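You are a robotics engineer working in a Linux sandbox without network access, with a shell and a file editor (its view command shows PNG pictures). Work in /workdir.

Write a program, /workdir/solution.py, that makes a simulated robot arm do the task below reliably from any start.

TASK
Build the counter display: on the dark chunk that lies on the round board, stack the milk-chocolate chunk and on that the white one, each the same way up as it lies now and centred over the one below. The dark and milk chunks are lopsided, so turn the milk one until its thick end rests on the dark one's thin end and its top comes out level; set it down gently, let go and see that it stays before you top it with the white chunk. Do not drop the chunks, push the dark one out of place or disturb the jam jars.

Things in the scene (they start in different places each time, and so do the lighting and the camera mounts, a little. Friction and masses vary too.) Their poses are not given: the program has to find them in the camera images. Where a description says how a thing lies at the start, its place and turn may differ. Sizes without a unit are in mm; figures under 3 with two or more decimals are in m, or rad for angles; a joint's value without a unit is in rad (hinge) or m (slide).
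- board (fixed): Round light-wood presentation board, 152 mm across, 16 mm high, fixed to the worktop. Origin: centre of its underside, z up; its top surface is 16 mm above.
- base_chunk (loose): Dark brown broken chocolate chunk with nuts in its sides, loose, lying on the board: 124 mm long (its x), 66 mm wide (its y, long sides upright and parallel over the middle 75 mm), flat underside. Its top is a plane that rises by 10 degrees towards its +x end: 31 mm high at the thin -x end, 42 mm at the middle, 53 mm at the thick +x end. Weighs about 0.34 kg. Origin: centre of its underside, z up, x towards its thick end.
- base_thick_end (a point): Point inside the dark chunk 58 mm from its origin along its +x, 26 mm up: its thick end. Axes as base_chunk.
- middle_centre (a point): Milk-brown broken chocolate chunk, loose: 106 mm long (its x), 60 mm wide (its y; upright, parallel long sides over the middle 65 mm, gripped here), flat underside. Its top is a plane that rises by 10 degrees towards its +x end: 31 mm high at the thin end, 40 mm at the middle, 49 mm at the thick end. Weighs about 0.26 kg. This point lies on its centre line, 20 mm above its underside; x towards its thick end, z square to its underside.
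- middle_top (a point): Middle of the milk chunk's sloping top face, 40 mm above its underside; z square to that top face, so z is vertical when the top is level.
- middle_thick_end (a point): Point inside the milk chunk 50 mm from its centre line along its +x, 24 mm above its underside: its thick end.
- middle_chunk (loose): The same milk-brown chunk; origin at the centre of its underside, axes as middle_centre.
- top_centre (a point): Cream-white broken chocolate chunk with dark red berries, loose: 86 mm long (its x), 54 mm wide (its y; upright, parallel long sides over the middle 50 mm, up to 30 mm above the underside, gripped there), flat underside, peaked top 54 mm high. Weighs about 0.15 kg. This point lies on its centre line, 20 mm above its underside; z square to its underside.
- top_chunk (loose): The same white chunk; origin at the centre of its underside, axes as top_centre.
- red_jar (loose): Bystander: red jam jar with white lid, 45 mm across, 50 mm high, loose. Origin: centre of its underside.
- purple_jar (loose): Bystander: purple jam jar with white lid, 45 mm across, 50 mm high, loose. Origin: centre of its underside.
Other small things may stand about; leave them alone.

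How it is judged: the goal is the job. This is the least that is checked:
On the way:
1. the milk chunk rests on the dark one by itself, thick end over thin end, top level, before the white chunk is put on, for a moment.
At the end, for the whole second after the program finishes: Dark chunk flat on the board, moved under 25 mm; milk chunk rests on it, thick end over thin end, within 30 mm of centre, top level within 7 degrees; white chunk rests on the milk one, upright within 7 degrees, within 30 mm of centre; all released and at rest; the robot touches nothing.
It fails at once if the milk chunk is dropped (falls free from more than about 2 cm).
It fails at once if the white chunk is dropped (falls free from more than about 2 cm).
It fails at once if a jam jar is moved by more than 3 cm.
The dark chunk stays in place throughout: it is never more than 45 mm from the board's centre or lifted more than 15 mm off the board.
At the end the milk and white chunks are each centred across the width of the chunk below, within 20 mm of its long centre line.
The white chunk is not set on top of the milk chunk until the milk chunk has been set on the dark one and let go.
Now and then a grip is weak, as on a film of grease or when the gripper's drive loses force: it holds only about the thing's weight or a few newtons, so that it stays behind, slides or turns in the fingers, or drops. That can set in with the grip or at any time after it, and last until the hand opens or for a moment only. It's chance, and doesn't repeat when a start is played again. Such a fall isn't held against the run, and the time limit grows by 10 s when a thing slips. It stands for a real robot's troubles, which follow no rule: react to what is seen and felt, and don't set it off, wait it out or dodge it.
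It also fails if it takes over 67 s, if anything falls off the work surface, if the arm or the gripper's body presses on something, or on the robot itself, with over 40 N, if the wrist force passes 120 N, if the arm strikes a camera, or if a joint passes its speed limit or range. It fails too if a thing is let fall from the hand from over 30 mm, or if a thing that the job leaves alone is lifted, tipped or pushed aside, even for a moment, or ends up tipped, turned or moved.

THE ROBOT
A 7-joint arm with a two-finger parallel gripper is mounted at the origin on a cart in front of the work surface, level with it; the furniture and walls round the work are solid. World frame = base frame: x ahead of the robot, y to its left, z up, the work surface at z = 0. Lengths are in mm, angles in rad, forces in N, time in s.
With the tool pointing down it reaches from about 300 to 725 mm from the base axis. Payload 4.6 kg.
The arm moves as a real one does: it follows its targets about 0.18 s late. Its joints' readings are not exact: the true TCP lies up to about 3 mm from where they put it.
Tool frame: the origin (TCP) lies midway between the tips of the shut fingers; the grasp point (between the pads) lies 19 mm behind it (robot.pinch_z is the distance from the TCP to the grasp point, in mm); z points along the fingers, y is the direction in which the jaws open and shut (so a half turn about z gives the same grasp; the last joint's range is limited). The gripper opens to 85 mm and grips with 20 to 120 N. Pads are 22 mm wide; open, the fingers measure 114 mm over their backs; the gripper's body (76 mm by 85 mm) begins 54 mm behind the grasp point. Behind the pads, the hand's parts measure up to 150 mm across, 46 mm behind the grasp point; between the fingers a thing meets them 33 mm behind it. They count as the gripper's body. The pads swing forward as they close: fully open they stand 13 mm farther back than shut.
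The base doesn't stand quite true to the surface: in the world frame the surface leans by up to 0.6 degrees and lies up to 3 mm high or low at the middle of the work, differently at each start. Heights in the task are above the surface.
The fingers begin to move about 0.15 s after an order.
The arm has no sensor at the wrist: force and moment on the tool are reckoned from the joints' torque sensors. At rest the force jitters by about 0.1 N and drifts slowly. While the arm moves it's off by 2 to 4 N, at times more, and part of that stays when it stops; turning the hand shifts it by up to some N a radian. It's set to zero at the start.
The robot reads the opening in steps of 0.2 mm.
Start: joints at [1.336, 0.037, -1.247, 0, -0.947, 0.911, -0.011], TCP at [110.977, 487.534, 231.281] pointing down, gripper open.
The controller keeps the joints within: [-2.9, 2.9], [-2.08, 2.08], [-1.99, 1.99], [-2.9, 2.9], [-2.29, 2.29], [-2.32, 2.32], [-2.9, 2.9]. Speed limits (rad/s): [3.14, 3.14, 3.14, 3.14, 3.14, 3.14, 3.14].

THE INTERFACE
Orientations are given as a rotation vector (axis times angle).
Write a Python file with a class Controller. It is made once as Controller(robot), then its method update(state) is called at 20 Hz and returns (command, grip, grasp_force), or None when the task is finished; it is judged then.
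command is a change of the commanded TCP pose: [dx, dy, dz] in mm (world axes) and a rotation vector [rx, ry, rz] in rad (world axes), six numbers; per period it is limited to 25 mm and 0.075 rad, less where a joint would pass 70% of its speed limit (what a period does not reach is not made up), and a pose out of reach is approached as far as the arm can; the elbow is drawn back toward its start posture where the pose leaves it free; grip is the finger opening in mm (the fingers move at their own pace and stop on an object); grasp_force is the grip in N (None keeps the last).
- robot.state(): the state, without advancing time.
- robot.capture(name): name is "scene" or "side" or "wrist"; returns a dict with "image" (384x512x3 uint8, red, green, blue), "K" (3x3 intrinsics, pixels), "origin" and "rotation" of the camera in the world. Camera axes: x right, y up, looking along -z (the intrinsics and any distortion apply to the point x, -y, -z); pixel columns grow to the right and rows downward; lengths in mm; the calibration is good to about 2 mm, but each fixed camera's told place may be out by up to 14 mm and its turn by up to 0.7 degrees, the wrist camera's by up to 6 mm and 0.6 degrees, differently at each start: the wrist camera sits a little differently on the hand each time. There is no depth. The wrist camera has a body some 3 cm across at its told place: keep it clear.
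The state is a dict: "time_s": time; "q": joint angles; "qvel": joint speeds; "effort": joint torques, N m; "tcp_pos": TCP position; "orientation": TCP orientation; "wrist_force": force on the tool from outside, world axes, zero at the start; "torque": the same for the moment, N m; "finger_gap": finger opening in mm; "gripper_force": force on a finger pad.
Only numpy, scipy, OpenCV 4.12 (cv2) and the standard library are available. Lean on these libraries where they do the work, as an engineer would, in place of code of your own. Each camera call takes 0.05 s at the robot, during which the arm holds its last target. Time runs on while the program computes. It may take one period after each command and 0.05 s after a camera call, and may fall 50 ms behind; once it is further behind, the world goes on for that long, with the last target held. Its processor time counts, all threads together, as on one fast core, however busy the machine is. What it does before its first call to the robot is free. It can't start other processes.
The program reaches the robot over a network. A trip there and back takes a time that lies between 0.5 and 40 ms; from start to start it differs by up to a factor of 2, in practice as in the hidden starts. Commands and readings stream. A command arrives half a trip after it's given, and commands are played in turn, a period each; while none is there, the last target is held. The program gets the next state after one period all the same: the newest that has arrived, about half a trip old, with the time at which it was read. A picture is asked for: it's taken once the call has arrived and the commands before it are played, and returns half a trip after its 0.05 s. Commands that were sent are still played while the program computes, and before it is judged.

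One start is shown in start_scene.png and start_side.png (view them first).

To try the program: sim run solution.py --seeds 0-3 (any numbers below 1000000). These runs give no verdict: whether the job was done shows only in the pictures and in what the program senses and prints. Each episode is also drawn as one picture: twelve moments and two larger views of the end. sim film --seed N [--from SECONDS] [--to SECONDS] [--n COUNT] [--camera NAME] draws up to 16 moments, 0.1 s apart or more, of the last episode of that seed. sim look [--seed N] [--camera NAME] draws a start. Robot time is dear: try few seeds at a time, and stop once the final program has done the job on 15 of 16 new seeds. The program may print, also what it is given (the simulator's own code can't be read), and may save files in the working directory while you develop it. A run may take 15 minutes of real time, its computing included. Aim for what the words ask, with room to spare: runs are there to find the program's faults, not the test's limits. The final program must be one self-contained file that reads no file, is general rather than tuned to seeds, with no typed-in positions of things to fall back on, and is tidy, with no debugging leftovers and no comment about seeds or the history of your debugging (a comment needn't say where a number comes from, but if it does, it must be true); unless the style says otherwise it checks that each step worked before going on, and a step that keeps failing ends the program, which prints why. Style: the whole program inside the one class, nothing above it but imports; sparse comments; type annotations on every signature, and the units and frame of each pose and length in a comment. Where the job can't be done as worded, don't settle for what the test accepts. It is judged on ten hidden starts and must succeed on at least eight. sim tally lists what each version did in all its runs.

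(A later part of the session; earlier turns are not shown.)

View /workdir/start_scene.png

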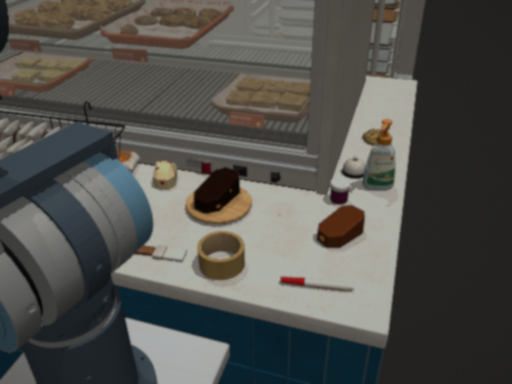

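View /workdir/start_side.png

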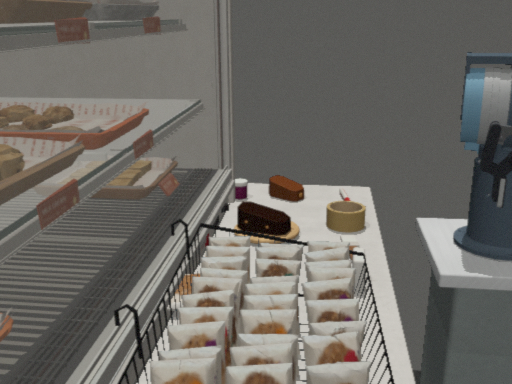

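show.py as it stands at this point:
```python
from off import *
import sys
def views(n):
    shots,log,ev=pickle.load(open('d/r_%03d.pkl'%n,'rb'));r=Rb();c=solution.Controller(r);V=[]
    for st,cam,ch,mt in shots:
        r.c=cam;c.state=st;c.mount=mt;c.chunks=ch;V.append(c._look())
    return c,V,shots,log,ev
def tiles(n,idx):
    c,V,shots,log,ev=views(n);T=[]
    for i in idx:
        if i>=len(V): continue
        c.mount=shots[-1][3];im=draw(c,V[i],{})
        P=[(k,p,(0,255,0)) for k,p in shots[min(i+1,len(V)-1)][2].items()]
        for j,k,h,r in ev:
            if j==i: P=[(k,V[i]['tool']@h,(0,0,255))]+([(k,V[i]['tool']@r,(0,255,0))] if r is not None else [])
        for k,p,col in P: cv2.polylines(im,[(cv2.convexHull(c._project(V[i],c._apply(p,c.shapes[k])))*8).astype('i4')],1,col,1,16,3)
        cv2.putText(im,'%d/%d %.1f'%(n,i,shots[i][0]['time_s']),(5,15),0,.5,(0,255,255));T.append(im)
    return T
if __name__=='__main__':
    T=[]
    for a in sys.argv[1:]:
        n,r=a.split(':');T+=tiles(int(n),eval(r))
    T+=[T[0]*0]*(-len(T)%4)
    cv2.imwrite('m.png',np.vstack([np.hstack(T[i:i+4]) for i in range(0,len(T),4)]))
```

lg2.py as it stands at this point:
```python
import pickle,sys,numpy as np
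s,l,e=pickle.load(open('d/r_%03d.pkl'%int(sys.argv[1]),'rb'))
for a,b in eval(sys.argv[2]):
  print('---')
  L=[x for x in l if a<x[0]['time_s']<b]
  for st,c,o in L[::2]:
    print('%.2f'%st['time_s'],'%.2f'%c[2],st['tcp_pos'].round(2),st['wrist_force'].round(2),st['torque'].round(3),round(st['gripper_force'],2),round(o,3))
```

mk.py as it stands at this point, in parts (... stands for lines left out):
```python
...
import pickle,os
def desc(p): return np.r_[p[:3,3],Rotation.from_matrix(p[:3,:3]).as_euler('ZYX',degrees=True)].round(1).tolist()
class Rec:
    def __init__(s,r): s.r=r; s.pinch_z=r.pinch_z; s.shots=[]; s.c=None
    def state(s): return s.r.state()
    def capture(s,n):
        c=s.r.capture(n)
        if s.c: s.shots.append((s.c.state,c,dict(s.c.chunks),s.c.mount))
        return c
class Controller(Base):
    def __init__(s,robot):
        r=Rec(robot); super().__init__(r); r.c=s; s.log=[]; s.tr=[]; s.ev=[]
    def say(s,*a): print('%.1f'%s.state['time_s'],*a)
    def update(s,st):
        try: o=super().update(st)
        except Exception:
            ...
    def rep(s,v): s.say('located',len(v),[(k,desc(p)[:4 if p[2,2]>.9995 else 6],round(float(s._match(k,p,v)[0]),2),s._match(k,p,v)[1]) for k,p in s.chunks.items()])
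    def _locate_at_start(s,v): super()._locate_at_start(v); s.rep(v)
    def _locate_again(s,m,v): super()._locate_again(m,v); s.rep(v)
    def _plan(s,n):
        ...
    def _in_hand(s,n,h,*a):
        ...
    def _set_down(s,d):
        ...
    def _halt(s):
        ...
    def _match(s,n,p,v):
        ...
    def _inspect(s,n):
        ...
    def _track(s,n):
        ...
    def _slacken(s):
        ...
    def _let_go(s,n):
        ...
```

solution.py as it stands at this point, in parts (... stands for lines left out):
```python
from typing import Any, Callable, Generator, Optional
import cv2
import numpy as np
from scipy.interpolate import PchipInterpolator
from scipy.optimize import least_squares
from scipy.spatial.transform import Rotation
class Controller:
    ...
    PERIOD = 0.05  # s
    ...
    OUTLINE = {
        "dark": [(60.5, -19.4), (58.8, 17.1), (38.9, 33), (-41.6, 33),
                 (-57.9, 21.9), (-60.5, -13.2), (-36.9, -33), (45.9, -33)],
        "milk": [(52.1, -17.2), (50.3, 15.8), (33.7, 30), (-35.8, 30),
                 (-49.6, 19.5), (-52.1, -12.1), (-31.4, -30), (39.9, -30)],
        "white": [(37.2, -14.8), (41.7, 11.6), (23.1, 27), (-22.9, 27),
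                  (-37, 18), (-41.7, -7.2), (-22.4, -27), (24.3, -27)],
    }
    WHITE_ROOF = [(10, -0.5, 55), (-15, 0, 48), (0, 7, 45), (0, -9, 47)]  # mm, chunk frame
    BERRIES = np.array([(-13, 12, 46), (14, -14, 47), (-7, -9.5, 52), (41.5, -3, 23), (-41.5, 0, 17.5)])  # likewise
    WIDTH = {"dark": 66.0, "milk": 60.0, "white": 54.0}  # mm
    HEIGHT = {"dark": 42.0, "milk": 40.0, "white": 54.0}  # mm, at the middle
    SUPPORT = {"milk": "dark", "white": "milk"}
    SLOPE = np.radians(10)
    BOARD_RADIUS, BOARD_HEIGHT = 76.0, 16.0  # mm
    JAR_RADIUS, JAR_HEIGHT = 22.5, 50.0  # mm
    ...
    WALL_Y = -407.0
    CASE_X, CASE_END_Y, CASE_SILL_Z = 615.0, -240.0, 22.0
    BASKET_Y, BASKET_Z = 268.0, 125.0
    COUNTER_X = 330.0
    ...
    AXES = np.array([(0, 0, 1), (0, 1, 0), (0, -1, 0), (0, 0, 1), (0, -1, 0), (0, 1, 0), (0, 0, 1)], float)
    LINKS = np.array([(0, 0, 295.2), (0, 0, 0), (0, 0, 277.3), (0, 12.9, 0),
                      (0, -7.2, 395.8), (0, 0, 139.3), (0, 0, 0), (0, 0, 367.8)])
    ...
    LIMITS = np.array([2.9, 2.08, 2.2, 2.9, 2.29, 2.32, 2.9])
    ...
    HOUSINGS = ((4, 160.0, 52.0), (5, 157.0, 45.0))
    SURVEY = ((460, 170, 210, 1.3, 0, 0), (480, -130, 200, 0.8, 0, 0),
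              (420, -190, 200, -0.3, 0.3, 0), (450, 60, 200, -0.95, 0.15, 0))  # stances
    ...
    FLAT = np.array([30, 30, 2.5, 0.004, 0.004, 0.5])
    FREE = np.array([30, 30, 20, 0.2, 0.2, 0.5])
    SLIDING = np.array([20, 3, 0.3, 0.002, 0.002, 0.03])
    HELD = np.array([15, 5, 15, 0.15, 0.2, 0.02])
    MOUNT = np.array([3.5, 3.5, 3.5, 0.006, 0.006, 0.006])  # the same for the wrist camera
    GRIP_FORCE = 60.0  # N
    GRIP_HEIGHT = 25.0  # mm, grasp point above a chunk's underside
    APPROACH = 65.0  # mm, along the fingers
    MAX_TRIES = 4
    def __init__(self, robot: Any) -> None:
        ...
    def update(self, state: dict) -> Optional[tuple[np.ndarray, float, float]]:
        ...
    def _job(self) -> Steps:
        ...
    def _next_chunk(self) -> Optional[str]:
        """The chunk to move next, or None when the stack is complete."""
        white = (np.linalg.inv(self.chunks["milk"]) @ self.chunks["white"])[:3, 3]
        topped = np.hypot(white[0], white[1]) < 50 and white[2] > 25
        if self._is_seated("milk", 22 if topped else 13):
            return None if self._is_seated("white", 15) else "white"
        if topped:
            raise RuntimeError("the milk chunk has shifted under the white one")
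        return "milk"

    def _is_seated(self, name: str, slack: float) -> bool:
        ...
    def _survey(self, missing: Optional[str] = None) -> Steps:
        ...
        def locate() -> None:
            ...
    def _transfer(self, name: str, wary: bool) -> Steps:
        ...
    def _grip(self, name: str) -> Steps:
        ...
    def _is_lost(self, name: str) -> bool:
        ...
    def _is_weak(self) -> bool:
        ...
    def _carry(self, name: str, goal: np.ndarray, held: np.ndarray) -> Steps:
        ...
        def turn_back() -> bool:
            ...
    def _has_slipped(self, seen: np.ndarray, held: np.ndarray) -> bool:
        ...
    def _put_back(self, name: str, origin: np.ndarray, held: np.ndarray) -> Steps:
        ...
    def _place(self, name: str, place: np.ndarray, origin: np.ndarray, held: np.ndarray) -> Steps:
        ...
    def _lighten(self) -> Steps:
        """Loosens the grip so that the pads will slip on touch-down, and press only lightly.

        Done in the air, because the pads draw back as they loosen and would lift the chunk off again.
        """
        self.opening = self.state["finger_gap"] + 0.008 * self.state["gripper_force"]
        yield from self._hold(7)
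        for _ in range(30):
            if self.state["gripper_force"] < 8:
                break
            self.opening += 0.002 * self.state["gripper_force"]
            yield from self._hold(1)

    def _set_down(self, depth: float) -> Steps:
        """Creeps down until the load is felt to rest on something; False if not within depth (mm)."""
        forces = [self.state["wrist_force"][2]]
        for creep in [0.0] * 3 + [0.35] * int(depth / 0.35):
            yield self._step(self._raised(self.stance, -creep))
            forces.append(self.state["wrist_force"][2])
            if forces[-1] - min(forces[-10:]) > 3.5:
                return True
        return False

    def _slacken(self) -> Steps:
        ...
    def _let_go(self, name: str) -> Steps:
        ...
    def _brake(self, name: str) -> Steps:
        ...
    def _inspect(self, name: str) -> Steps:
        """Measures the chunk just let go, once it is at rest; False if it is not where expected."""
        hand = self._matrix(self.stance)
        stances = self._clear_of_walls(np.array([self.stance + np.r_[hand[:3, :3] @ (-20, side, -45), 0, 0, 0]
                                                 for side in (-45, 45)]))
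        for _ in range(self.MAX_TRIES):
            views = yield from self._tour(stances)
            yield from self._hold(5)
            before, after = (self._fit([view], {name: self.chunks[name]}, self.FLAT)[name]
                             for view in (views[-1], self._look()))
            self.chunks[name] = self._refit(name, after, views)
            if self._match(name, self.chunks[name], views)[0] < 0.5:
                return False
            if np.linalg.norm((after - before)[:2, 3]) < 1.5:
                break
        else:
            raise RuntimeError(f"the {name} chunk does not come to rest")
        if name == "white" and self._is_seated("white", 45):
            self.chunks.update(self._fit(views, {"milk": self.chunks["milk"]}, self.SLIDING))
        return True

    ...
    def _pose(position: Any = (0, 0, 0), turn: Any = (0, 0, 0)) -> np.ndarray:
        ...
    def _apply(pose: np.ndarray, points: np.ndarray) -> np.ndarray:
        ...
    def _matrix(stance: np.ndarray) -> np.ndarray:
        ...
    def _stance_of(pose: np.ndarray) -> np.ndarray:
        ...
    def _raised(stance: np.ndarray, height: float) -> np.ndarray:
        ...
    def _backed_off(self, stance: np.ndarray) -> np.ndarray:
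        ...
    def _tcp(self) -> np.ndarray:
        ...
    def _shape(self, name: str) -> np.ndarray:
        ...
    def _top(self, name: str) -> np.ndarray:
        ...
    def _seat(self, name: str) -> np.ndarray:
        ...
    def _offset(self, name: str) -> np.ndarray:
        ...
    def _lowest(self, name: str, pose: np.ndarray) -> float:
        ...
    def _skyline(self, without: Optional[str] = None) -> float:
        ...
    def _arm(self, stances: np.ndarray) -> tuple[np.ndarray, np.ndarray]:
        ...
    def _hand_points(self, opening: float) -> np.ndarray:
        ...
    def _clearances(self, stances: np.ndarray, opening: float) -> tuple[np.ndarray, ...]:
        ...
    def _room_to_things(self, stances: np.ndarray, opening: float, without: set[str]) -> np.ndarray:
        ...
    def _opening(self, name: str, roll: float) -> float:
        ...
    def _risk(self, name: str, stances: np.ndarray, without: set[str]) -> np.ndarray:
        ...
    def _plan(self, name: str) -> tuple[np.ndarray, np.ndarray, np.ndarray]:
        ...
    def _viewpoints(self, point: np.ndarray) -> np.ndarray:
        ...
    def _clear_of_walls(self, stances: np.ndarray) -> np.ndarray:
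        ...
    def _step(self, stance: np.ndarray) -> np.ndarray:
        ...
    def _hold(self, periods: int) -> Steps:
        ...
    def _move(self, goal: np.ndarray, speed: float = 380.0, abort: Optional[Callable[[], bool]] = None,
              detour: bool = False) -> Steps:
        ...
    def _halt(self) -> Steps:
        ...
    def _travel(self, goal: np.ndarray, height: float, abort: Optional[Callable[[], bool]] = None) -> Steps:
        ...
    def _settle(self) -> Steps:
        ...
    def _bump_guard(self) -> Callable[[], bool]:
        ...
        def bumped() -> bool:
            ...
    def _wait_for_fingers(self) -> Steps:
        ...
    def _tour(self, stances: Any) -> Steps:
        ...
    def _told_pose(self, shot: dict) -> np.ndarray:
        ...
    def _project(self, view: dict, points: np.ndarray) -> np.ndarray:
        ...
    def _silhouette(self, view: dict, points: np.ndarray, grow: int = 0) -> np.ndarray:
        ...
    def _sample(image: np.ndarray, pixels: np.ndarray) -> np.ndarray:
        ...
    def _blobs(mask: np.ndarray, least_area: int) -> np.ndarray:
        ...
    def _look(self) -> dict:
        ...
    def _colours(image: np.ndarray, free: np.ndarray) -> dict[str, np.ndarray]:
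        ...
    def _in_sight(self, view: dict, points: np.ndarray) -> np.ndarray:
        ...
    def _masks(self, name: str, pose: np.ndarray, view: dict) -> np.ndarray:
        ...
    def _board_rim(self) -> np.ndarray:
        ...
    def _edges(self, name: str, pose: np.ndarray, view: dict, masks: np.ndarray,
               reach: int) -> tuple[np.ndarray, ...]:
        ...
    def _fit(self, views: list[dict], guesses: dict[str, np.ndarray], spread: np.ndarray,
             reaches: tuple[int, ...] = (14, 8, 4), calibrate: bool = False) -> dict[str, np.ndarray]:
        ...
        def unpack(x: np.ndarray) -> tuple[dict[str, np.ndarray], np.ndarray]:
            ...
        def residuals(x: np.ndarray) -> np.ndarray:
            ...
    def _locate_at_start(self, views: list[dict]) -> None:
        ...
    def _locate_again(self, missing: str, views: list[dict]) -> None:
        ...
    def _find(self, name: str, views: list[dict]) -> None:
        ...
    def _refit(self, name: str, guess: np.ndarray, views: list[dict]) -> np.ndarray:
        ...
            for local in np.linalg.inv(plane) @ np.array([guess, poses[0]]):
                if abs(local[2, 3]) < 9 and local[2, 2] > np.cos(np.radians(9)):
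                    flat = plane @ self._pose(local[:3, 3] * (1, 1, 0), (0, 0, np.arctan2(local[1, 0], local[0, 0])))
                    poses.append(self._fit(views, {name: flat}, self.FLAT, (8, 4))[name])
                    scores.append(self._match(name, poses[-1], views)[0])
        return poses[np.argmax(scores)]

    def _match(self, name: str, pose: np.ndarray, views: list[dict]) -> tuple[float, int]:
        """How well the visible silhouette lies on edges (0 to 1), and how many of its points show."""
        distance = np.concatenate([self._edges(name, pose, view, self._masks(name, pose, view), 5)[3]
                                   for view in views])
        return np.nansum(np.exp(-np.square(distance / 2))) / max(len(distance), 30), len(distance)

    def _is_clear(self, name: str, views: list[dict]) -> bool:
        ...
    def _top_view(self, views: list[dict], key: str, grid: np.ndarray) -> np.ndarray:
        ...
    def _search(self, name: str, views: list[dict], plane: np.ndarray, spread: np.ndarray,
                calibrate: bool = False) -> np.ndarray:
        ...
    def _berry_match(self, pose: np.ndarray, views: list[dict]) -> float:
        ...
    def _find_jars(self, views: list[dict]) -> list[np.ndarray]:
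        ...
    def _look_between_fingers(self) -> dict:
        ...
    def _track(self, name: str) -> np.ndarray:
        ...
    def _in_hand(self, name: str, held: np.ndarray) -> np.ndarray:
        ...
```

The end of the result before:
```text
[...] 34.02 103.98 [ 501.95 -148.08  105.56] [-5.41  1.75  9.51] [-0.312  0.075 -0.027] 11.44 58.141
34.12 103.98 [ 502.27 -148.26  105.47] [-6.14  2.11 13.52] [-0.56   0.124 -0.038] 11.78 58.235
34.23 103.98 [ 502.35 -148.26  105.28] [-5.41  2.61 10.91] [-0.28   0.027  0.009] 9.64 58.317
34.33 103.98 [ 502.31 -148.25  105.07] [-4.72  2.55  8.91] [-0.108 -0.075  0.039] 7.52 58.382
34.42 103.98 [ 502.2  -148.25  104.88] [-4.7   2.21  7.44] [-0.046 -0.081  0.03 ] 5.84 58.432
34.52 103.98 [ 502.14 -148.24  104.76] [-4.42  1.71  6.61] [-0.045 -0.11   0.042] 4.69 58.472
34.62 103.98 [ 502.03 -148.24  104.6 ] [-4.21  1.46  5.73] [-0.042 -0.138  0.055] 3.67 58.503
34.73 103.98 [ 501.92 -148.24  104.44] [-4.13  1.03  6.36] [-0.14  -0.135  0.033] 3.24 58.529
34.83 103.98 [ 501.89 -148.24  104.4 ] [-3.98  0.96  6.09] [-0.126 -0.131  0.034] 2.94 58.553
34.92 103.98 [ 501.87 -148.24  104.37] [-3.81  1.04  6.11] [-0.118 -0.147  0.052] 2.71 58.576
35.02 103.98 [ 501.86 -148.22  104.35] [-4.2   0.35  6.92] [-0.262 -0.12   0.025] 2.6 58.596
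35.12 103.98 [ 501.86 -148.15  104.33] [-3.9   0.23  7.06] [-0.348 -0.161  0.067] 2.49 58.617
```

```bash
cd /workdir && python3 - <<'E'
s=open('solution.py').read()
def rep(a,b):
    global s
    assert s.count(a)==1,a
    s=s.replace(a,b)
rep('''        for _ in range(30):
            if self.state["gripper_force"] < 8:
                break
            self.opening += 0.002 * self.state["gripper_force"]
''','''        for _ in range(35):
            if self.state["gripper_force"] < 9:
                break
            self.opening += min(0.002 * self.state["gripper_force"], 0.045)
''')
rep("min(forces[-10:]) > 3.5","min(forces[-8:]) > 3")
open('solution.py','w').write(s)
E
python3 mk.py; sed 's/^class Controller(Base)/class Dbg(Base)/' dbg.py > ex9.py && cat >> ex9.py <<'E'

class Controller(Dbg):
    done={'milk'}
    def _let_go(s,n):
        if n in s.done: return (yield from super()._let_go(n))
        s.done.add(n); d=np.r_[-s._top('dark')[:3,0]*.08,0,0,0]
        for i in range(12): yield s._step(s.stance+d)
        g=super()._let_go(n)
        try:
            while True:
                next(g); yield s._step(s.stance+d*1.5)
        except StopIteration as e: return e.value
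    def _brake(s,n):
        yield from super()._brake(n); s.say('braked',s._offset(n).round(1),s.state['gripper_force'],s.state['wrist_force'])
E
sim run ex9.py --seeds 203 | cut -c1-250
```

```text
seed 203: stopped at 77.00 s: out of time (77.0 s, 2.53 s of it while the program computed)
  peaks (forces smoothed over 0.04 s; joint_speed as a share of its limit): {'wrist_N': 24.3, 'joint_speed': 0.67}
  printed:
    6.6 located 4 [('dark', [482.4, -31.2, 16.4, -15.3], 0.88, 183), ('milk', [502.5, 126.2, -0.7, -125.5], 0.92, 137), ('white', [523.2, -222.1, -0.3, -115.1], 0.94, 109)]
    6.6 plan milk [[500, 123, 6, 55, 0, 0], [483, -31, 65, -15, 10, 0]] [[345.7, 233.9], [32.6, 59.4], [0.6, 0.4]] [40.]
    12.4 inhand [1.1, -0.7, 0.2, -0.3, 0.0, 0.6] gap 59.2 f 65 m 0.89
    14.9 inhand [-0.2, -0.0, 0.0, -0.1, -0.0, -0.1] gap 59.2 f 65 m 0.87
    17.3 down 5.2 F 6.3
    18.7 slack 1.4s F 0.30
    19.8 letgo True 0.1/0.29 0.1/0.28 0.2/0.12 0.2/0.03 0.1/0.00 0.2/0.00 0.2/0.00 0.2/0.00
    23.2 INSPECT milk True [ 0.77 73.  ] [[-0.7, 0.2, 0.7, 0.7, 0.0, 0.0]]
    23.2 plan white [[523, -222, 6, 65, 0, 0], [482, -31, 106, -15, 0, 0]] [[23.0, 217.5], [18.4, 34.8], [0.8, 0.7]] [29.]
    27.8 inhand [0.9, -1.3, -1.3, -0.4, -0.0, -0.4] gap 52.8 f 63 m 0.94
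    30.6 inhand [-0.0, 0.2, -0.1, -0.1, 0.0, 0.4] gap 52.8 f 63 m 0.92
    33.9 down 9.4 F 5.2
    35.5 slack 1.6s F 1.32
    37.1 letgo False 0.2/1.18 0.3/1.19 0.1/0.83 0.2/0.55 0.3/0.23 0.5/0.07 1.0/0.01 2.8/0.01
    The white chunk began to slide; catching it.
    37.7 braked [-11.4  -0.6  -3.9] 6.211817068979144 [-2.31114995  1.89916259 10.45722448]
    39.8 slack 2.1s F 0.57
    40.5 letgo False 0.0/0.58 0.1/0.58 0.2/0.28 0.3/0.06 1.2/0.01
    The white chunk began to slide; catching it.
    41.0 braked [-18.4  -0.7  -4.7] 5.413719363568816 [-2.50477708  2.88167649  9.02964595]
    42.5 slack 1.5s F 0.71
    43.7 letgo True 0.0/0.71 0.1/0.71 0.1/0.51 0.2/0.14 0.2/0.01 0.2/0.00 0.3/0.00 0.3/0.00 0.4/0.00
    47.5 INSPECT white True [  0.81 109.  ] [[-0.7, 0.2, 0.7, 0.7, 0.0, 0.0], [-19.6, -0.6, -5.9, -179.6, 0.0, -0.0]]
    47.5 plan white [[463, -27, 100, -14, 0, 0], [482, -31, 106, -15, 0, 0]] [[222.0, 217.5], [53.6, 34.8], [0.6, 0.7]] [17.]
    52.2 inhand [1.4, -1.3, -3.3, -0.3, -0.0, -0.4] gap 52.8 f 63 m 0.82
    53.7 inhand [0.2, -0.1, -0.0, -0.0, -0.0, -0.1] gap 52.8 f 63 m 0.90
    58.2 down 17.8 F 5.3
    Felt nothing under the white chunk.
    59.7 inhand [-0.0, 0.0, -0.1, -0.1, 0.0, 0.1] gap 52.6 f 68 m 0.90
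    61.7 down 8.7 F 69.3
    69.3 located 4 [('dark', [482.4, -31.2, 16.4, -15.3], 0.71, 110), ('milk', [377.1, -1.3, 6.5, 106.8, 4.3, -8.4], 0.88, 121), ('white', [452.5, -23.4, 53.2, 169.1, 12.3, -1.5], 0.85, 176)]
    69.3 plan milk [[372, 4, 16, 104, -22, -3], [480, -32, 68, 165, -28, 6]] [[391.6, 297.5], [175.8, 114.0], [0.1, 0.1]] [-0.]
    75.6 inhand [-0.0, 0.5, 0.9, 0.4, -0.0, 0.8] gap 60.8 f 63 m 0.90
seed 203 drawn, picture: /workdir/pics/film_59_203.png
1 run
```

```bash
cd /workdir && python3 - <<'E'
s=open('solution.py').read()
def rep(a,b):
    global s
    assert s.count(a)==1,a
    s=s.replace(a,b)
rep('''            self.chunks.update(self._fit(views, {"milk": self.chunks["milk"]}, self.SLIDING))
        return True
''','''            self._refit_under_white(views)
        return True
''')
rep('''    def _match(self''','''    def _refit_under_white(self, views: list[dict]) -> None:
        """Fits the milk chunk, which may have stayed put or have slid and taken the white one along."""
        guesses = [self.chunks["milk"] @ self._pose((slide, 0, 0)) for slide in (0, -self._offset("white")[0])]
        poses = [self._fit(views, {"milk": guess}, self.SLIDING)["milk"] for guess in guesses]
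        self.chunks["milk"] = max(poses, key=lambda pose: self._match("milk", pose, views)[0])

    def _match(self''')
rep('self._is_seated("white", 15)','self._is_seated("white", 20)')
open('solution.py','w').write(s)
E
python3 mk.py; cat off.py | head -30; cat insp.py
```

```text
import os;os.environ['OMP_NUM_THREADS']='1';os.environ['OPENBLAS_NUM_THREADS']='1'
from u import *
import glob,time,solution
np.set_printoptions(suppress=True,precision=2,linewidth=200)
class Rb:
    pinch_z=18.7
    def __init__(s): o=pickle.load(open('d/p0.pkl','rb'));s.st=o['st'];s.c=o['wrist']
    def state(s): return s.st
    def capture(s,n): return s.c
def draw(c,v,poses):
    im=(255*(v['image'][...,::-1]/255)**.7).astype('u1').copy()
    im[~v['free']]//=2;im[~v['free'],0]+=60
    for k,p in poses.items(): cv2.polylines(im,[(cv2.convexHull(c._project(v,c._apply(p,c.shapes[k])))*8).astype('i4')],1,(0,255,0),1,16,3)
    for j in c.jars:
        a=np.linspace(0,6.3,20);cv2.polylines(im,[c._project(v,np.c_[j[0]+22.5*np.cos(a),j[1]+22.5*np.sin(a),0*a+50]).astype('i4')],1,(0,0,255))
    return im
def desc(p): return np.r_[p[:3,3],Rot.from_matrix(p[:3,:3]).as_euler('ZYX',degrees=1)].round(1)
if __name__=='__main__':
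  R=[]
  for n in sorted(glob.glob('d/s_*')):
    f,caps,l=pickle.load(open(n,'rb'));r=Rb();c=solution.Controller(r);V=[];t=time.time()
    for st,cam in caps: r.c=cam;V.append(c._look())
    t1=time.time()
    c._locate_at_start(V);print(c._berry_match(c.chunks['white'],V));c.jars=c._find_jars(V);t2=time.time()
    print(n,desc(c.mount),'t',t1-t,t2-t1)
    for k in c.chunks: print('  ',k,desc(c.chunks[k]),c._match(k,c.chunks[k],V))
    R.append(np.hstack([draw(c,v,c.chunks) for v in V]))
    c.stance=np.array(c.SURVEY[-1],float)
    for k in ('milk','white'):
        t=time.time();p,g,h=c._plan(k);t=time.time()-t;pl=c._stance_of(g@np.linalg.inv(h));S=np.array([p,pl])
from show import *
for n in map(int,sys.argv[1:]):
  c,V,shots,log,ev=views(n);T=[s[0]['time_s'] for s in shots];G=[s[0]['finger_gap'] for s in shots]
  for i in range(5,len(V)-2):
    if G[i]>80 and G[i-1]<70:
      c.chunks=dict(shots[i][2]);c.mount=shots[i][3];k='white' if c.chunks['white'][2,3]>50 else 'milk';t=time.time()
      p=c._refit(k,c.chunks[k],V[i:i+2]);print(n,k,np.round(c._match(k,p,V[i:i+2]),2),desc(np.linalg.inv(c._seat(k))@p),round(time.time()-t,2))
  if n==25:
    c.chunks.pop('milk');t=time.time();c._locate_again(V[35:39]);print(time.time()-t,[(k,desc(p),np.round(c._match(k,p,V[35:39]),2)) for k,p in c.chunks.items()])
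```

```bash
cd /workdir && cat > und.py <<'E'
from show import *
for n in (38,39,46,47,48):
  c,V,shots,log,ev=views(n)
  for slide in (0,12,22):
    c.chunks=dict(shots[-1][2]);c.mount=shots[-1][3];true=c.chunks['milk']
    c.chunks['milk']=true@c._pose((-slide,0,0));v=V[-3:-1]
    c.chunks['white']=c._refit('white',c.chunks['white'],v);m=c._match('white',c.chunks['white'],v)[0];ok=c._is_seated('white',45)
    c._refit_under_white(v);print(n,slide,round(m,2),ok,c._offset('milk').round(1),c._offset('white').round(1),np.round(c._match('milk',c.chunks['milk'],v),2),c._next_chunk())
E
python3 und.py
```

```text
38 0 0.84 True [0.3 0.7 0.3] [ 0.5 -0.8 -1.2] [0.11 4.  ] None
38 12 0.84 True [-0.4  0.7  0.3] [-0.2 -0.8 -1.1] [0.11 4.  ] None
38 22 0.84 True [-1.3  0.5  0.2] [-1.  -1.  -1.1] [0.11 5.  ] None
39 0 0.85 True [ 1.  -0.3  0.3] [ 2.5 -2.9 -0.7] [ 0.44 16.  ] None
39 12 0.83 True [ 1.  -0.5  0.3] [ 2.6 -3.  -0.4] [ 0.44 16.  ] None
39 22 0.82 True [ 1.1 -0.4  0.3] [ 2.6 -3.  -0.2] [ 0.44 16.  ] None
46 0 0.89 True [-1.8 -0.1  0.9] [ 0.  -0.4 -1.6] [0.03 5.  ] None
46 12 0.88 True [-2.  -0.1  0.9] [-0.2 -0.4 -1.5] [0.03 5.  ] None
46 22 0.88 True [0.4 0.6 0.9] [ 2.3  0.3 -0.9] [0.08 4.  ] None
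47 0 0.87 True [1.9 0.8 0.2] [1.3 1.2 0.4] [ 0.58 21.  ] None
47 12 0.85 True [2.  0.5 0.2] [1.4 0.9 0.5] [ 0.57 21.  ] None
47 22 0.85 True [2.  0.9 0.2] [1.4 1.3 0.7] [ 0.57 21.  ] None
48 0 0.82 True [ 0.6 -1.9  0.2] [ 1.2 -1.6 -1.2] [ 0.29 10.  ] None
48 12 0.83 True [ 1.1 -1.2  0.2] [ 1.7 -1.  -1. ] [ 0.29 10.  ] None
48 22 0.82 True [ 1.1 -1.4  0.2] [ 1.7 -1.1 -0.8] [ 0.32 10.  ] None
```

```bash
cd /workdir && sed -i 's/for slide in (0, -self._offset("white")\[0\])\]/for slide in (-self._offset("white")[0], 0)]/; s/which may have stayed put or have slid and taken the white one along\./which may have slid and taken the white one along, or stayed put./' solution.py && python3 mk.py && awk 'length>120{print FNR}' solution.py; md5sum solution.py; sim run solution.py --seeds 204-207 | cut -c1-220
```

```text
879eca69d7762fee64efa88f78527402  solution.py
seed 204: ran (43.07 s, 1.42 s of it while the program computed)
  peaks (forces smoothed over 0.04 s; joint_speed as a share of its limit): {'wrist_N': 20.98, 'joint_speed': 0.64}
  printed:
    Done after 41.6 s. Offsets from the seats, mm: {'milk': [-2.3, -1.7, 0.1], 'white': [-1.5, -1.6, -1.1]}
seed 205: ran (43.51 s, 1.25 s of it while the program computed)
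  peaks (forces smoothed over 0.04 s; joint_speed as a share of its limit): {'wrist_N': 16.67, 'joint_speed': 0.64}
  printed:
    Done after 42.1 s. Offsets from the seats, mm: {'milk': [-1.3, -1.9, 1.9], 'white': [0.2, 1.8, -0.1]}
seed 206: stopped at 67.00 s: out of time (67.0 s, 1.34 s of it while the program computed)
  peaks (forces smoothed over 0.04 s; joint_speed as a share of its limit): {'wrist_N': 28.19, 'joint_speed': 0.67}
  printed:
    Felt nothing under the white chunk.
seed 207: ran (44.19 s, 1.0 s of it while the program computed)
  peaks (forces smoothed over 0.04 s; joint_speed as a share of its limit): {'wrist_N': 16.36, 'joint_speed': 0.64}
  printed:
    Done after 42.7 s. Offsets from the seats, mm: {'milk': [0.9, -0.2, 0.7], 'white': [-0.9, -2.2, -0.7]}
seed 204 drawn, picture: /workdir/pics/film_63_204.png
seed 205 drawn, picture: /workdir/pics/film_63_205.png
seed 206 drawn, picture: /workdir/pics/film_63_206.png
seed 207 drawn, picture: /workdir/pics/film_63_207.png
4 run
```

View /workdir/pics/film_63_206.png

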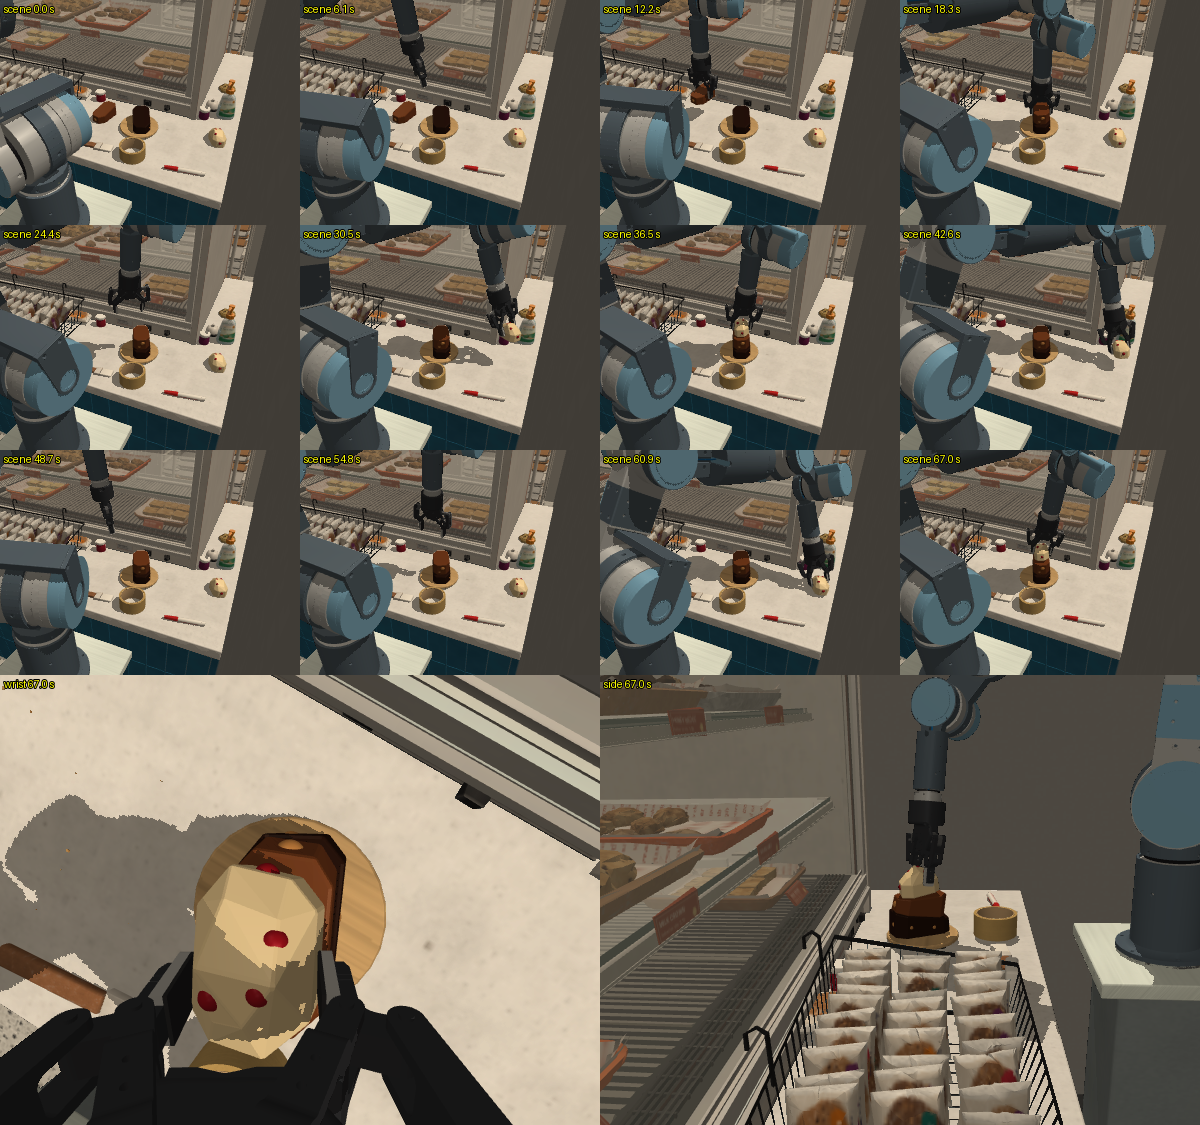

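```bash
cd /workdir && sed 's/^class Controller(Base)/class Dbg(Base)/' dbg.py > ex10.py && cat >> ex10.py <<'E'

class Controller(Dbg):
    def _put_back(s,n,o,h):
        if s.state['tcp_pos'][2]>80 and s.state['time_s']>33: raise RuntimeError('x')
        return (yield from super()._put_back(n,o,h))
E
sim run ex10.py --seeds 206 | cut -c1-220; python3 lg2.py $(( $(ls d | wc -l) - 1 )) '[(32.5,38.5)]'
```

```text
seed 206: ran (69.08 s, 1.9 s of it while the program computed)
  peaks (forces smoothed over 0.04 s; joint_speed as a share of its limit): {'wrist_N': 19.54, 'joint_speed': 0.64}
  printed:
    6.6 located 4 [('dark', [486.0, -43.8, 11.9, 25.8], 0.92, 181), ('milk', [493.2, 125.7, -3.9, -11.4], 0.92, 136), ('white', [526.4, -338.8, -3.8, -151.8], 0.87, 95)]
    6.6 plan milk [[497, 125, 2, -11, 0, 0], [487, -44, 60, -154, -10, 0]] [[346.9, 171.6], [16.7, 87.6], [0.6, 0.4]] [28.]
    11.0 HALT 59.800000000000004 [0.34338806 1.07446993 0.01456617]
    11.4 inhand [-0.6, 0.8, -1.8, 0.1, -0.0, 0.3] gap 59.8 f 11 m 0.92
    The grip on the milk chunk is not sound.
    11.6 inhand [-0.1, -0.1, 0.9, -0.1, -0.0, -0.2] gap 59.8 f 11 m 0.91
    12.3 down 3.2 F 10.8
    16.1 INSPECT milk True [  0.87 112.  ] [[-63.6, -149.9, -71.4, 142.8, 8.0, -6.1]]
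    16.1 plan milk [[498, 126, 3, -11, 0, 0], [487, -44, 60, -154, -10, 0]] [[346.8, 171.6], [16.1, 87.6], [0.6, 0.4]] [29.]
    20.8 inhand [-1.0, 0.8, -0.8, -0.3, -0.0, -0.1] gap 59.2 f 65 m 0.87
    21.9 HALT 59.6 [ 1.28577089  1.60280815 -2.47167472]
    The grip on the milk chunk is not sound.
    22.5 inhand [-0.1, 0.1, -6.0, -0.1, 0.0, 0.0] gap 58.8 f 72 m 0.89
    24.8 down 7.7 F 73.1
    28.6 INSPECT milk True [  0.87 115.  ] [[-63.9, -149.5, -71.4, 142.4, 8.0, -6.2]]
    28.6 plan milk [[498, 125, 3, -11, 0, 0], [487, -44, 60, -154, -10, 0]] [[346.6, 171.6], [15.9, 87.6], [0.6, 0.4]] [28.]
    33.4 inhand [-1.0, 0.8, -0.8, -0.2, -0.0, -0.0] gap 59.2 f 65 m 0.87
    36.8 inhand [-0.0, -0.2, -0.2, -0.1, -0.0, -0.2] gap 59.2 f 65 m 0.84
    39.3 down 6.0 F 4.1
    40.9 slack 1.6s F 0.71
    43.8 letgo True -0.1/0.77 0.1/0.86 0.2/0.53 0.3/0.31 0.4/0.24 0.3/0.19 0.5/0.00 0.5/0.07 0.5/0.12 0.5/0.19 0.6/0.14 0.4/0.19 0.6/0.13 0.6/0.13 0.6/0.00 0.7/0.00 0.7/0.07 0.8/0.00 0.6/0.00 0.6/0.00 0.7/0.00 0.8/0.00
    47.2 INSPECT milk True [ 0.93 60.  ] [[0.4, 0.3, -0.0, 1.2, -1.0, 1.5]]
    47.2 plan white [[530, -341, 7, -152, 18, 12], [481, -41, 105, 27, 17, 10]] [[18.5, 99.0], [5.4, 59.3], [0.5, 0.4]] [74.]
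    51.7 inhand [2.9, 3.6, -0.9, -1.3, 0.1, 5.9] gap 54.2 f 61 m 0.81
    55.9 inhand [1.5, 0.4, -0.2, -0.2, -7.1, -1.2] gap 54.2 f 61 m 0.75
    59.8 down 7.0 F 3.9
    61.9 slack 2.1s F 0.23
    63.6 letgo True -0.0/0.22 -0.0/0.21 -0.1/0.18 -0.1/0.15 -0.1/0.12 -0.1/0.10 -0.3/0.07 -0.1/0.05 -0.2/0.04 -0.2/0.02 -0.2/0.01 -0.2/0.00 -0.4/0.00
    67.4 INSPECT white True [ 0.4 15. ] [[2.1, -1.1, -0.0, 1.2, -1.0, 1.5], [2.6, -2.4, -0.2, 2.5, -0.0, 0.0]]
    Done after 67.4 s. Offsets from the seats, mm: {'milk': [2.1, -1.1, -0.0], 'white': [2.6, -2.4, -0.2]}
    saved 49
seed 206 drawn, picture: /workdir/pics/film_64_206.png
1 run
---
32.55 2.54 [498.06 125.2    2.87] [-0.14  0.19  2.34] [ 0.042 -0.567  0.037] 0.0 0.0
32.65 2.54 [498.3  125.26   3.13] [-3.13  0.39 15.84] [0.015 0.17  0.002] 61.97 0.0
32.75 3.24 [498.29 125.26   3.13] [-3.12  0.34 15.98] [0.032 0.144 0.01 ] 61.98 0.0
32.85 6.74 [498.29 125.26   3.13] [-3.36  0.36 15.77] [0.03  0.156 0.01 ] 61.98 0.0
32.95 12.35 [498.33 125.26   3.19] [-0.75  0.05  0.82] [-0.003 -0.252  0.023] 64.4 0.0
33.05 15.85 [497.79 125.13   4.65] [ 0.35  0.32 -3.32] [ 0.037 -0.132  0.052] 64.93 0.0
33.15 16.54 [497.57 125.08   9.16] [ 0.64  0.26 -4.27] [0.049 0.216 0.087] 64.92 0.0
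33.25 16.54 [498.   125.18  13.4 ] [ 0.4   0.58 -4.59] [0.052 0.29  0.105] 64.92 0.0
33.35 16.90 [498.11 125.21  15.53] [-0.03  0.72 -4.77] [0.101 0.397 0.193] 64.92 0.0
33.52 22.09 [498.   125.18  16.48] [ 0.4   1.19 -5.2 ] [0.146 0.391 0.267] 64.92 0.0
33.62 36.26 [497.93 125.17  17.15] [ 0.99  1.25 -5.81] [0.168 0.373 0.292] 64.93 0.0
33.73 55.27 [497.76 125.13  21.12] [ 1.25  1.36 -6.46] [0.175 0.359 0.33 ] 64.95 0.0
33.83 74.29 [497.79 125.13  31.63] [ 1.96  1.33 -4.72] [ 0.172 -0.172  0.265] 64.96 0.0
33.92 88.46 [498.17 125.23  47.64] [ 1.76  0.61 -4.76] [0.092 0.046 0.144] 64.95 0.0
34.02 93.65 [498.51 125.31  65.42] [ 1.3   0.9  -4.91] [0.123 0.27  0.227] 64.94 0.0
34.12 94.01 [498.68 125.35  80.49] [ 1.41  1.39 -2.53] [ 0.215 -0.139  0.326] 64.94 0.0
34.23 94.01 [498.57 125.32  89.17] [ 0.68  0.3  -2.74] [0.027 0.012 0.045] 64.94 0.0
34.33 94.01 [498.16 125.13  92.42] [ 0.45  0.19 -3.94] [-0.01   0.191 -0.062] 64.95 0.0
34.42 94.01 [497.82 122.92  93.46] [ 1.75  1.18 -3.8 ] [ 0.143 -0.107  0.17 ] 64.94 0.0
34.52 94.01 [497.52 117.89  94.12] [ 0.82  1.98 -3.33] [ 0.265 -0.069  0.384] 64.89 0.0
34.62 94.01 [497.06 110.59  94.5 ] [ 0.7   2.58 -1.73] [ 0.3   -0.466  0.565] 64.87 0.0
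34.73 94.01 [496.4  102.05  94.38] [ 0.19  3.19 -1.77] [ 0.363 -0.35   0.698] 64.88 0.0
34.83 94.01 [496.19  93.19  94.66] [ 1.17  2.95 -4.27] [0.525 0.025 0.708] 64.88 0.0
34.92 94.01 [495.69  84.12  94.84] [ 1.96  3.11 -3.2 ] [ 0.441 -0.319  0.791] 64.88 0.0
35.02 94.01 [494.4   74.94  94.84] [ 1.04  2.34 -2.18] [ 0.155 -0.412  0.586] 64.89 0.0
35.12 94.01 [493.7   65.83  94.83] [ 1.22  1.29 -2.91] [ 0.083 -0.277  0.382] 64.89 0.0
35.23 94.01 [493.    56.72  94.84] [ 0.59  1.2  -2.49] [-0.011 -0.212  0.246] 64.89 0.0
35.33 94.01 [492.29  47.6   94.84] [ 1.89  2.27 -4.09] [ 0.501 -0.18   0.562] 64.9 0.0
35.42 94.01 [491.59  38.49  94.84] [ 1.2   1.02 -2.16] [-0.088 -0.272  0.325] 64.9 0.0
35.52 94.01 [490.89  29.38  94.85] [ 1.64  1.18 -2.07] [-0.105 -0.266  0.344] 64.9 0.0
35.62 94.01 [490.19  20.28  94.85] [ 1.35  1.54 -3.01] [ 0.108 -0.192  0.306] 64.9 0.0
35.73 94.01 [489.49  11.19  94.86] [ 1.79  2.71 -3.41] [ 0.339 -0.282  0.374] 64.91 0.0
35.83 94.01 [488.79   2.09  94.87] [ 1.86  1.27 -2.79] [-0.012 -0.262  0.363] 64.91 0.0
35.92 94.01 [488.09  -7.    94.88] [ 2.53  1.32 -2.9 ] [ 0.045 -0.301  0.38 ] 64.91 0.0
36.02 94.01 [487.39 -16.06  94.89] [ 2.02  1.03 -2.55] [-0.053 -0.203  0.289] 64.92 0.0
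36.12 94.01 [486.81 -24.42  94.96] [ 0.16  0.82 -2.68] [-0.132  0.161 -0.042] 64.92 0.0
36.23 94.01 [486.15 -32.64  94.96] [ 1.17  1.51 -2.69] [ 0.07   0.045 -0.051] 64.92 0.0
36.33 92.93 [485.59 -38.76  94.95] [ 1.72  1.76 -3.01] [ 0.225 -0.142 -0.033] 64.92 0.0
36.42 88.56 [485.36 -41.62  94.89] [ 2.21  1.78 -2.07] [ 0.086 -0.083  0.032] 64.93 0.0
36.52 84.18 [485.17 -42.57  93.73] [ 2.64  1.61 -1.66] [ 0.051 -0.092  0.065] 64.93 0.0
36.62 83.10 [484.87 -42.92  90.71] [ 1.82  1.29 -1.27] [-0.145  0.158  0.051] 64.93 0.0
36.73 83.10 [485.16 -43.21  87.09] [ 1.96  0.27 -1.35] [-0.308  0.157  0.197] 64.93 0.0
36.83 83.00 [485.06 -43.31  84.75] [ 1.02  0.28 -1.42] [-0.317  0.271  0.109] 64.93 0.0
37.01 81.40 [485.22 -43.47  83.64] [ 1.26  0.29 -0.88] [-0.353  0.322  0.106] 64.93 0.0
37.11 77.05 [485.27 -43.51  83.35] [ 0.86  0.33 -0.74] [-0.354  0.388  0.068] 64.93 0.0
37.21 71.32 [485.33 -43.64  82.08] [ 1.17  0.36 -0.08] [-0.385  0.408  0.079] 64.93 0.0
37.31 66.96 [485.33 -43.93  78.83] [ 1.47 -0.01 -0.2 ] [-0.471  0.336  0.2  ] 64.93 0.0
37.41 65.37 [485.24 -44.07  74.06] [ 1.8   0.32 -0.35] [-0.394  0.253  0.19 ] 64.93 0.0
37.51 65.26 [485.14 -43.98  69.64] [ 1.99 -0.36 -0.48] [-0.587  0.285  0.345] 64.94 59.719
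37.61 65.26 [485.11 -43.86  67.03] [ 1.72 -0.08  0.38] [-0.635  0.436  0.266] 64.94 59.719
37.71 65.26 [485.19 -43.79  66.05] [1.31 0.32 0.83] [-0.575  0.511  0.153] 30.74 59.719
37.81 65.26 [485.27 -43.75  65.75] [1.5  0.23 0.77] [-0.585  0.559  0.129] 16.11 59.719
37.91 65.26 [485.3  -43.72  65.64] [1.3  0.23 0.82] [-0.611  0.567  0.137] 16.1 59.784
38.01 65.26 [485.29 -43.71  65.59] [1.23 0.13 0.76] [-0.624  0.579  0.143] 16.11 59.848
38.11 65.26 [485.3  -43.7   65.56] [1.17 0.2  0.74] [-0.615  0.592  0.144] 12.94 59.904
38.21 65.26 [485.32 -43.71  65.53] [1.18 0.12 0.71] [-0.618  0.588  0.135] 9.23 59.944
38.31 65.26 [485.33 -43.71  65.52] [1.35 0.1  0.75] [-0.613  0.57   0.144] 6.04 59.944
38.41 64.91 [485.35 -43.71  65.5 ] [1.43 0.24 0.86] [-0.612  0.579  0.154] 3.86 59.944
```

```bash
cd /workdir && python3 lg2.py 49 '[(56.2,61)]'; python3 - <<'E'
import pickle,numpy as np
for n in (45,46,47,48,49):
    s,l,e=pickle.load(open('d/r_%03d.pkl'%n,'rb'))
    z=np.array([c[2] for st,c,o in l]);d=np.abs(np.diff(z)+.35)<1e-6
    i=0
    while i<len(d):
        if d[i]:
            j=i
            while j<len(d) and d[j]: j+=1
            if j-i>3:
                f=np.array([x[0]['wrist_force'][2] for x in l[i-3:j+4]]);print(n,round(l[i+3][0]['gripper_force'],1),(f-np.minimum.accumulate(f)).round(1).tolist())
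            i=j
        i+=1
E
```

```text
---
56.22 118.25 [479.65 -43.7  127.57] [0.38 1.39 0.02] [ 0.177 -0.084  0.218] 61.1 0.0
56.32 113.27 [479.56 -43.7  125.19] [-0.18  1.54  0.2 ] [ 0.221 -0.116  0.258] 61.08 0.0
56.42 111.44 [479.54 -44.69 120.65] [0.58 0.88 0.85] [ 0.315 -0.309  0.062] 61.07 0.0
56.52 111.31 [479.53 -45.43 115.81] [0.71 0.8  0.43] [ 0.275 -0.296  0.051] 61.08 54.689
56.62 111.31 [479.61 -45.54 112.89] [0.45 0.48 2.73] [ 0.268 -0.282 -0.021] 61.36 54.689
56.72 111.31 [480.01 -45.13 112.2 ] [-0.05 -0.3   3.34] [ 0.208 -0.218 -0.024] 45.63 54.689
56.82 111.31 [480.03 -45.   111.93] [-0.51 -0.87  3.67] [ 0.156 -0.219 -0.076] 42.51 54.689
56.92 111.31 [479.95 -45.06 111.8 ] [-0.64 -0.24  3.96] [ 0.304 -0.25  -0.021] 42.39 54.779
57.02 111.31 [479.91 -45.09 111.73] [-0.68 -0.01  3.81] [ 0.353 -0.248  0.019] 42.34 54.869
57.12 111.31 [479.89 -45.11 111.68] [-0.25  0.64  3.8 ] [ 0.425 -0.283  0.039] 40.39 54.959
57.22 111.31 [479.87 -45.13 111.62] [-0.32  0.71  3.98] [ 0.459 -0.307  0.038] 38.31 55.049
57.32 111.31 [479.85 -45.16 111.59] [-0.07  0.25  3.94] [ 0.453 -0.329  0.03 ] 36.31 55.139
57.42 111.31 [479.83 -45.2  111.57] [-0.2   0.42  3.42] [ 0.412 -0.321  0.006] 34.33 55.229
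57.52 111.31 [479.82 -45.22 111.55] [-0.08  0.45  3.3 ] [ 0.412 -0.313 -0.004] 32.39 55.319
57.62 111.31 [479.81 -45.23 111.55] [-0.05  0.34  3.11] [ 0.386 -0.31  -0.004] 30.49 55.409
57.72 111.31 [479.81 -45.23 111.54] [-0.01  0.38  2.78] [ 0.387 -0.327 -0.008] 28.61 55.499
57.82 111.31 [479.81 -45.23 111.54] [-0.06  0.37  2.82] [ 0.353 -0.307  0.004] 26.79 55.589
57.92 111.31 [479.81 -45.23 111.53] [-0.06  0.3   2.65] [ 0.313 -0.29  -0.009] 25.0 55.679
58.02 111.31 [479.81 -45.23 111.53] [0.09 0.52 2.47] [ 0.321 -0.3   -0.011] 23.23 55.769
58.12 111.31 [479.8  -45.23 111.52] [0.01 0.38 2.15] [ 0.279 -0.285 -0.013] 21.53 55.856
58.22 111.31 [479.8  -45.23 111.52] [-0.08  0.12  1.99] [ 0.268 -0.271 -0.01 ] 19.87 55.938
58.32 111.31 [479.8  -45.23 111.52] [0.11 0.21 1.75] [ 0.276 -0.283 -0.009] 18.28 56.012
58.42 111.31 [479.8  -45.23 111.51] [0.21 0.12 1.65] [ 0.244 -0.27   0.001] 16.85 56.081
58.52 111.31 [479.8  -45.23 111.51] [-0.    0.2   1.47] [ 0.247 -0.26   0.   ] 15.56 56.145
58.62 111.31 [479.78 -45.23 111.51] [0.23 0.16 1.3 ] [ 0.229 -0.294 -0.048] 14.45 56.175
58.72 111.31 [479.75 -45.27 111.5 ] [0.02 0.24 1.5 ] [ 0.264 -0.255 -0.012] 13.36 56.175
58.82 110.61 [479.75 -45.28 111.49] [0.26 0.19 1.54] [ 0.251 -0.26  -0.012] 12.77 56.175
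58.92 109.91 [479.74 -45.28 111.47] [0.01 0.17 1.54] [ 0.244 -0.245 -0.019] 12.77 56.175
59.02 109.21 [479.82 -45.31 111.4 ] [-0.25  0.04  1.64] [ 0.218 -0.166  0.005] 12.75 56.175
59.12 108.51 [479.93 -45.35 111.1 ] [-0.13 -0.43  1.83] [ 0.151 -0.169 -0.047] 12.18 56.175
59.22 107.81 [479.95 -45.37 110.24] [-0.05 -0.7   1.51] [ 0.116 -0.205 -0.093] 10.62 56.175
59.32 107.11 [479.86 -45.35 109.35] [ 0.02 -0.82  1.24] [ 0.046 -0.17  -0.141] 9.24 56.175
59.42 106.41 [479.81 -45.33 108.53] [ 0.27 -0.89  1.17] [ 0.036 -0.195 -0.222] 7.92 56.175
59.52 105.71 [479.79 -45.3  107.77] [ 0.04 -0.45  1.1 ] [ 0.053 -0.153 -0.135] 6.92 56.175
59.62 105.01 [479.78 -45.3  107.04] [ 0.31 -0.42  1.39] [ 0.129 -0.217 -0.098] 5.81 56.175
59.72 104.31 [479.82 -45.32 106.37] [ 0.23 -0.25  3.33] [ 0.218 -0.167 -0.09 ] 4.65 56.175
59.82 104.31 [480.01 -45.39 105.82] [0.5  0.09 4.11] [ 0.33 -0.32 -0.05] 3.19 56.203
59.92 104.31 [479.92 -45.37 105.08] [ 0.25 -0.1   2.4 ] [ 0.222 -0.294 -0.004] 1.41 56.218
60.02 104.31 [479.74 -45.32 104.65] [0.58 0.36 1.76] [ 0.19  -0.287 -0.001] 0.71 56.228
60.12 104.31 [479.77 -45.33 104.57] [0.48 0.19 1.96] [ 0.206 -0.257  0.009] 0.62 56.238
60.22 104.31 [479.78 -45.33 104.56] [ 0.4  -0.05  1.96] [ 0.208 -0.232  0.015] 0.58 56.248
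60.32 104.31 [479.78 -45.33 104.55] [0.39 0.03 1.99] [ 0.204 -0.23   0.016] 0.54 56.258
60.42 104.31 [479.78 -45.31 104.54] [0.12 0.14 1.81] [ 0.132 -0.203  0.028] 0.52 56.268
60.52 104.31 [479.79 -45.31 104.54] [0.12 0.16 1.87] [ 0.142 -0.196  0.023] 0.49 56.278
60.62 104.31 [479.79 -45.31 104.53] [0.17 0.01 1.65] [ 0.129 -0.209  0.014] 0.45 56.288
60.72 104.31 [479.79 -45.3  104.53] [ 0.22 -0.03  1.54] [ 0.137 -0.206  0.018] 0.42 56.298
60.82 104.31 [479.79 -45.31 104.53] [0.11 0.01 1.62] [ 0.135 -0.197  0.02 ] 0.39 56.308
60.92 104.31 [479.79 -45.31 104.53] [0.17 0.02 1.65] [ 0.14  -0.194  0.021] 0.36 56.318
45 4.7 [0.0, 0.0, 0.0, 0.2, 0.3, 0.3, 0.3, 0.2, 0.4, 0.6, 0.7, 0.6, 0.8, 0.8, 0.8, 0.8, 0.5, 0.8, 0.7, 0.5, 0.9, 2.6, 10.0, 10.5, 14.3]
45 4.9 [0.0, 0.1, 0.0, 0.0, 0.0, 0.0, 0.4, 0.2, 0.4, 0.0, 0.2, 0.2, 0.1, 0.0, 0.3, 0.2, 0.1, 0.0, 0.1, 0.1, 0.0, 0.1, 0.0, 0.0, 0.0, 0.2, 0.3, 0.0, 0.1, 0.3, 0.3, 0.6, 0.4, 0.4, 4.6, 7.7, 9.4]
45 4.0 [0.0, 0.1, 0.1, 0.1, 0.2, 0.2, 0.0, 0.2, 0.3, 0.0, 0.5, 0.2, 0.5, 0.7, 1.3, 1.7, 1.7, 2.1, 2.5, 2.4, 2.9, 2.7, 2.9, 3.0, 3.1, 2.9, 3.0, 3.0, 3.1, 3.3, 3.4, 3.8, 3.6, 3.4, 3.3, 3.1, 3.0, 2.9, 3.2, 3.1, 2.8, 2.7, 2.6, 2.9, 2.5, 2.6, 2.5]
46 4.8 [0.0, 0.0, 0.0, 0.2, 0.3, 0.1, 0.2, 0.2, 0.2, 0.2, 0.0, 0.0, 0.1, 0.0, 0.0, 0.0, 0.3, 1.7, 8.3, 8.6, 11.6]
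46 3.1 [0.0, 0.0, 0.0, 0.3, 0.1, 0.0, 0.2, 0.3, 0.2, 0.1, 0.0, 0.4, 0.5, 0.4, 0.8, 0.6, 0.8, 0.8, 0.2, 0.5, 0.5, 0.4, 0.2, 0.1, 0.0, 0.3, 0.3, 0.6, 0.4, 0.6, 0.4, 2.7, 4.1, 4.3, 4.2]
47 4.3 [0.0, 0.0, 0.1, 0.3, 0.0, 0.1, 0.1, 0.3, 0.3, 0.3, 0.2, 0.5, 0.5, 0.7, 0.7, 0.5, 1.6, 1.7, 1.9, 4.2, 10.3, 13.7]
47 4.8 [0.0, 0.1, 0.0, 0.0, 0.0, 0.0, 0.0, 0.1, 0.0, 0.1, 0.0, 0.0, 0.2, 0.2, 0.3, 0.1, 0.0, 0.5, 0.3, 0.4, 5.5, 5.4, 6.3]
48 4.0 [0.0, 0.0, 0.1, 0.0, 0.2, 0.4, 0.1, 0.1, 0.0, 0.0, 0.1, 0.2, 0.0, 0.0, 0.0, 0.5, 0.3, 0.4, 5.3, 8.4, 13.6]
48 10.7 [0.0, 0.0, 0.0, 0.0, 0.0, 0.2, 0.1, 0.1, 0.3, 0.3, 0.5, 0.2, 0.2, 0.0, 0.5, 0.5, 0.3, 0.7, 0.5, 0.3, 0.2, 0.4, 0.5, 0.4, 0.2, 0.4, 0.2, 0.2, 0.2, 0.7, 6.6, 8.9, 11.9]
49 11.0 [0.0, 0.2, 0.3, 0.3, 0.4, 0.4, 0.4, 0.7, 0.7, 1.0, 1.0, 0.6, 1.0, 0.9, 1.0, 1.1]
49 72.3 [0.0, 0.0, 0.4, 0.6, 0.4, 0.7, 0.8, 0.9, 0.8, 1.0, 0.8, 1.0, 1.0, 1.0, 0.9, 1.0, 0.8, 1.1, 0.8, 0.9, 0.9, 1.3, 1.5, 1.5, 1.4, 2.5, 7.3, 15.0, 18.5]
49 3.6 [0.0, 0.0, 0.0, 0.0, 0.2, 0.1, 0.2, 0.4, 0.3, 0.0, 0.0, 0.0, 0.1, 0.0, 0.0, 0.0, 0.2, 0.2, 1.6, 2.0, 2.6, 11.1, 11.4, 11.7]
49 12.8 [0.0, 0.0, 0.3, 0.2, 0.2, 0.2, 0.1, 0.2, 0.5, 0.3, 0.4, 0.5, 0.4, 0.2, 0.0, 0.0, 0.0, 0.0, 0.0, 0.2, 0.2, 0.5, 0.3, 2.4, 3.5, 3.2, 2.3]
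```

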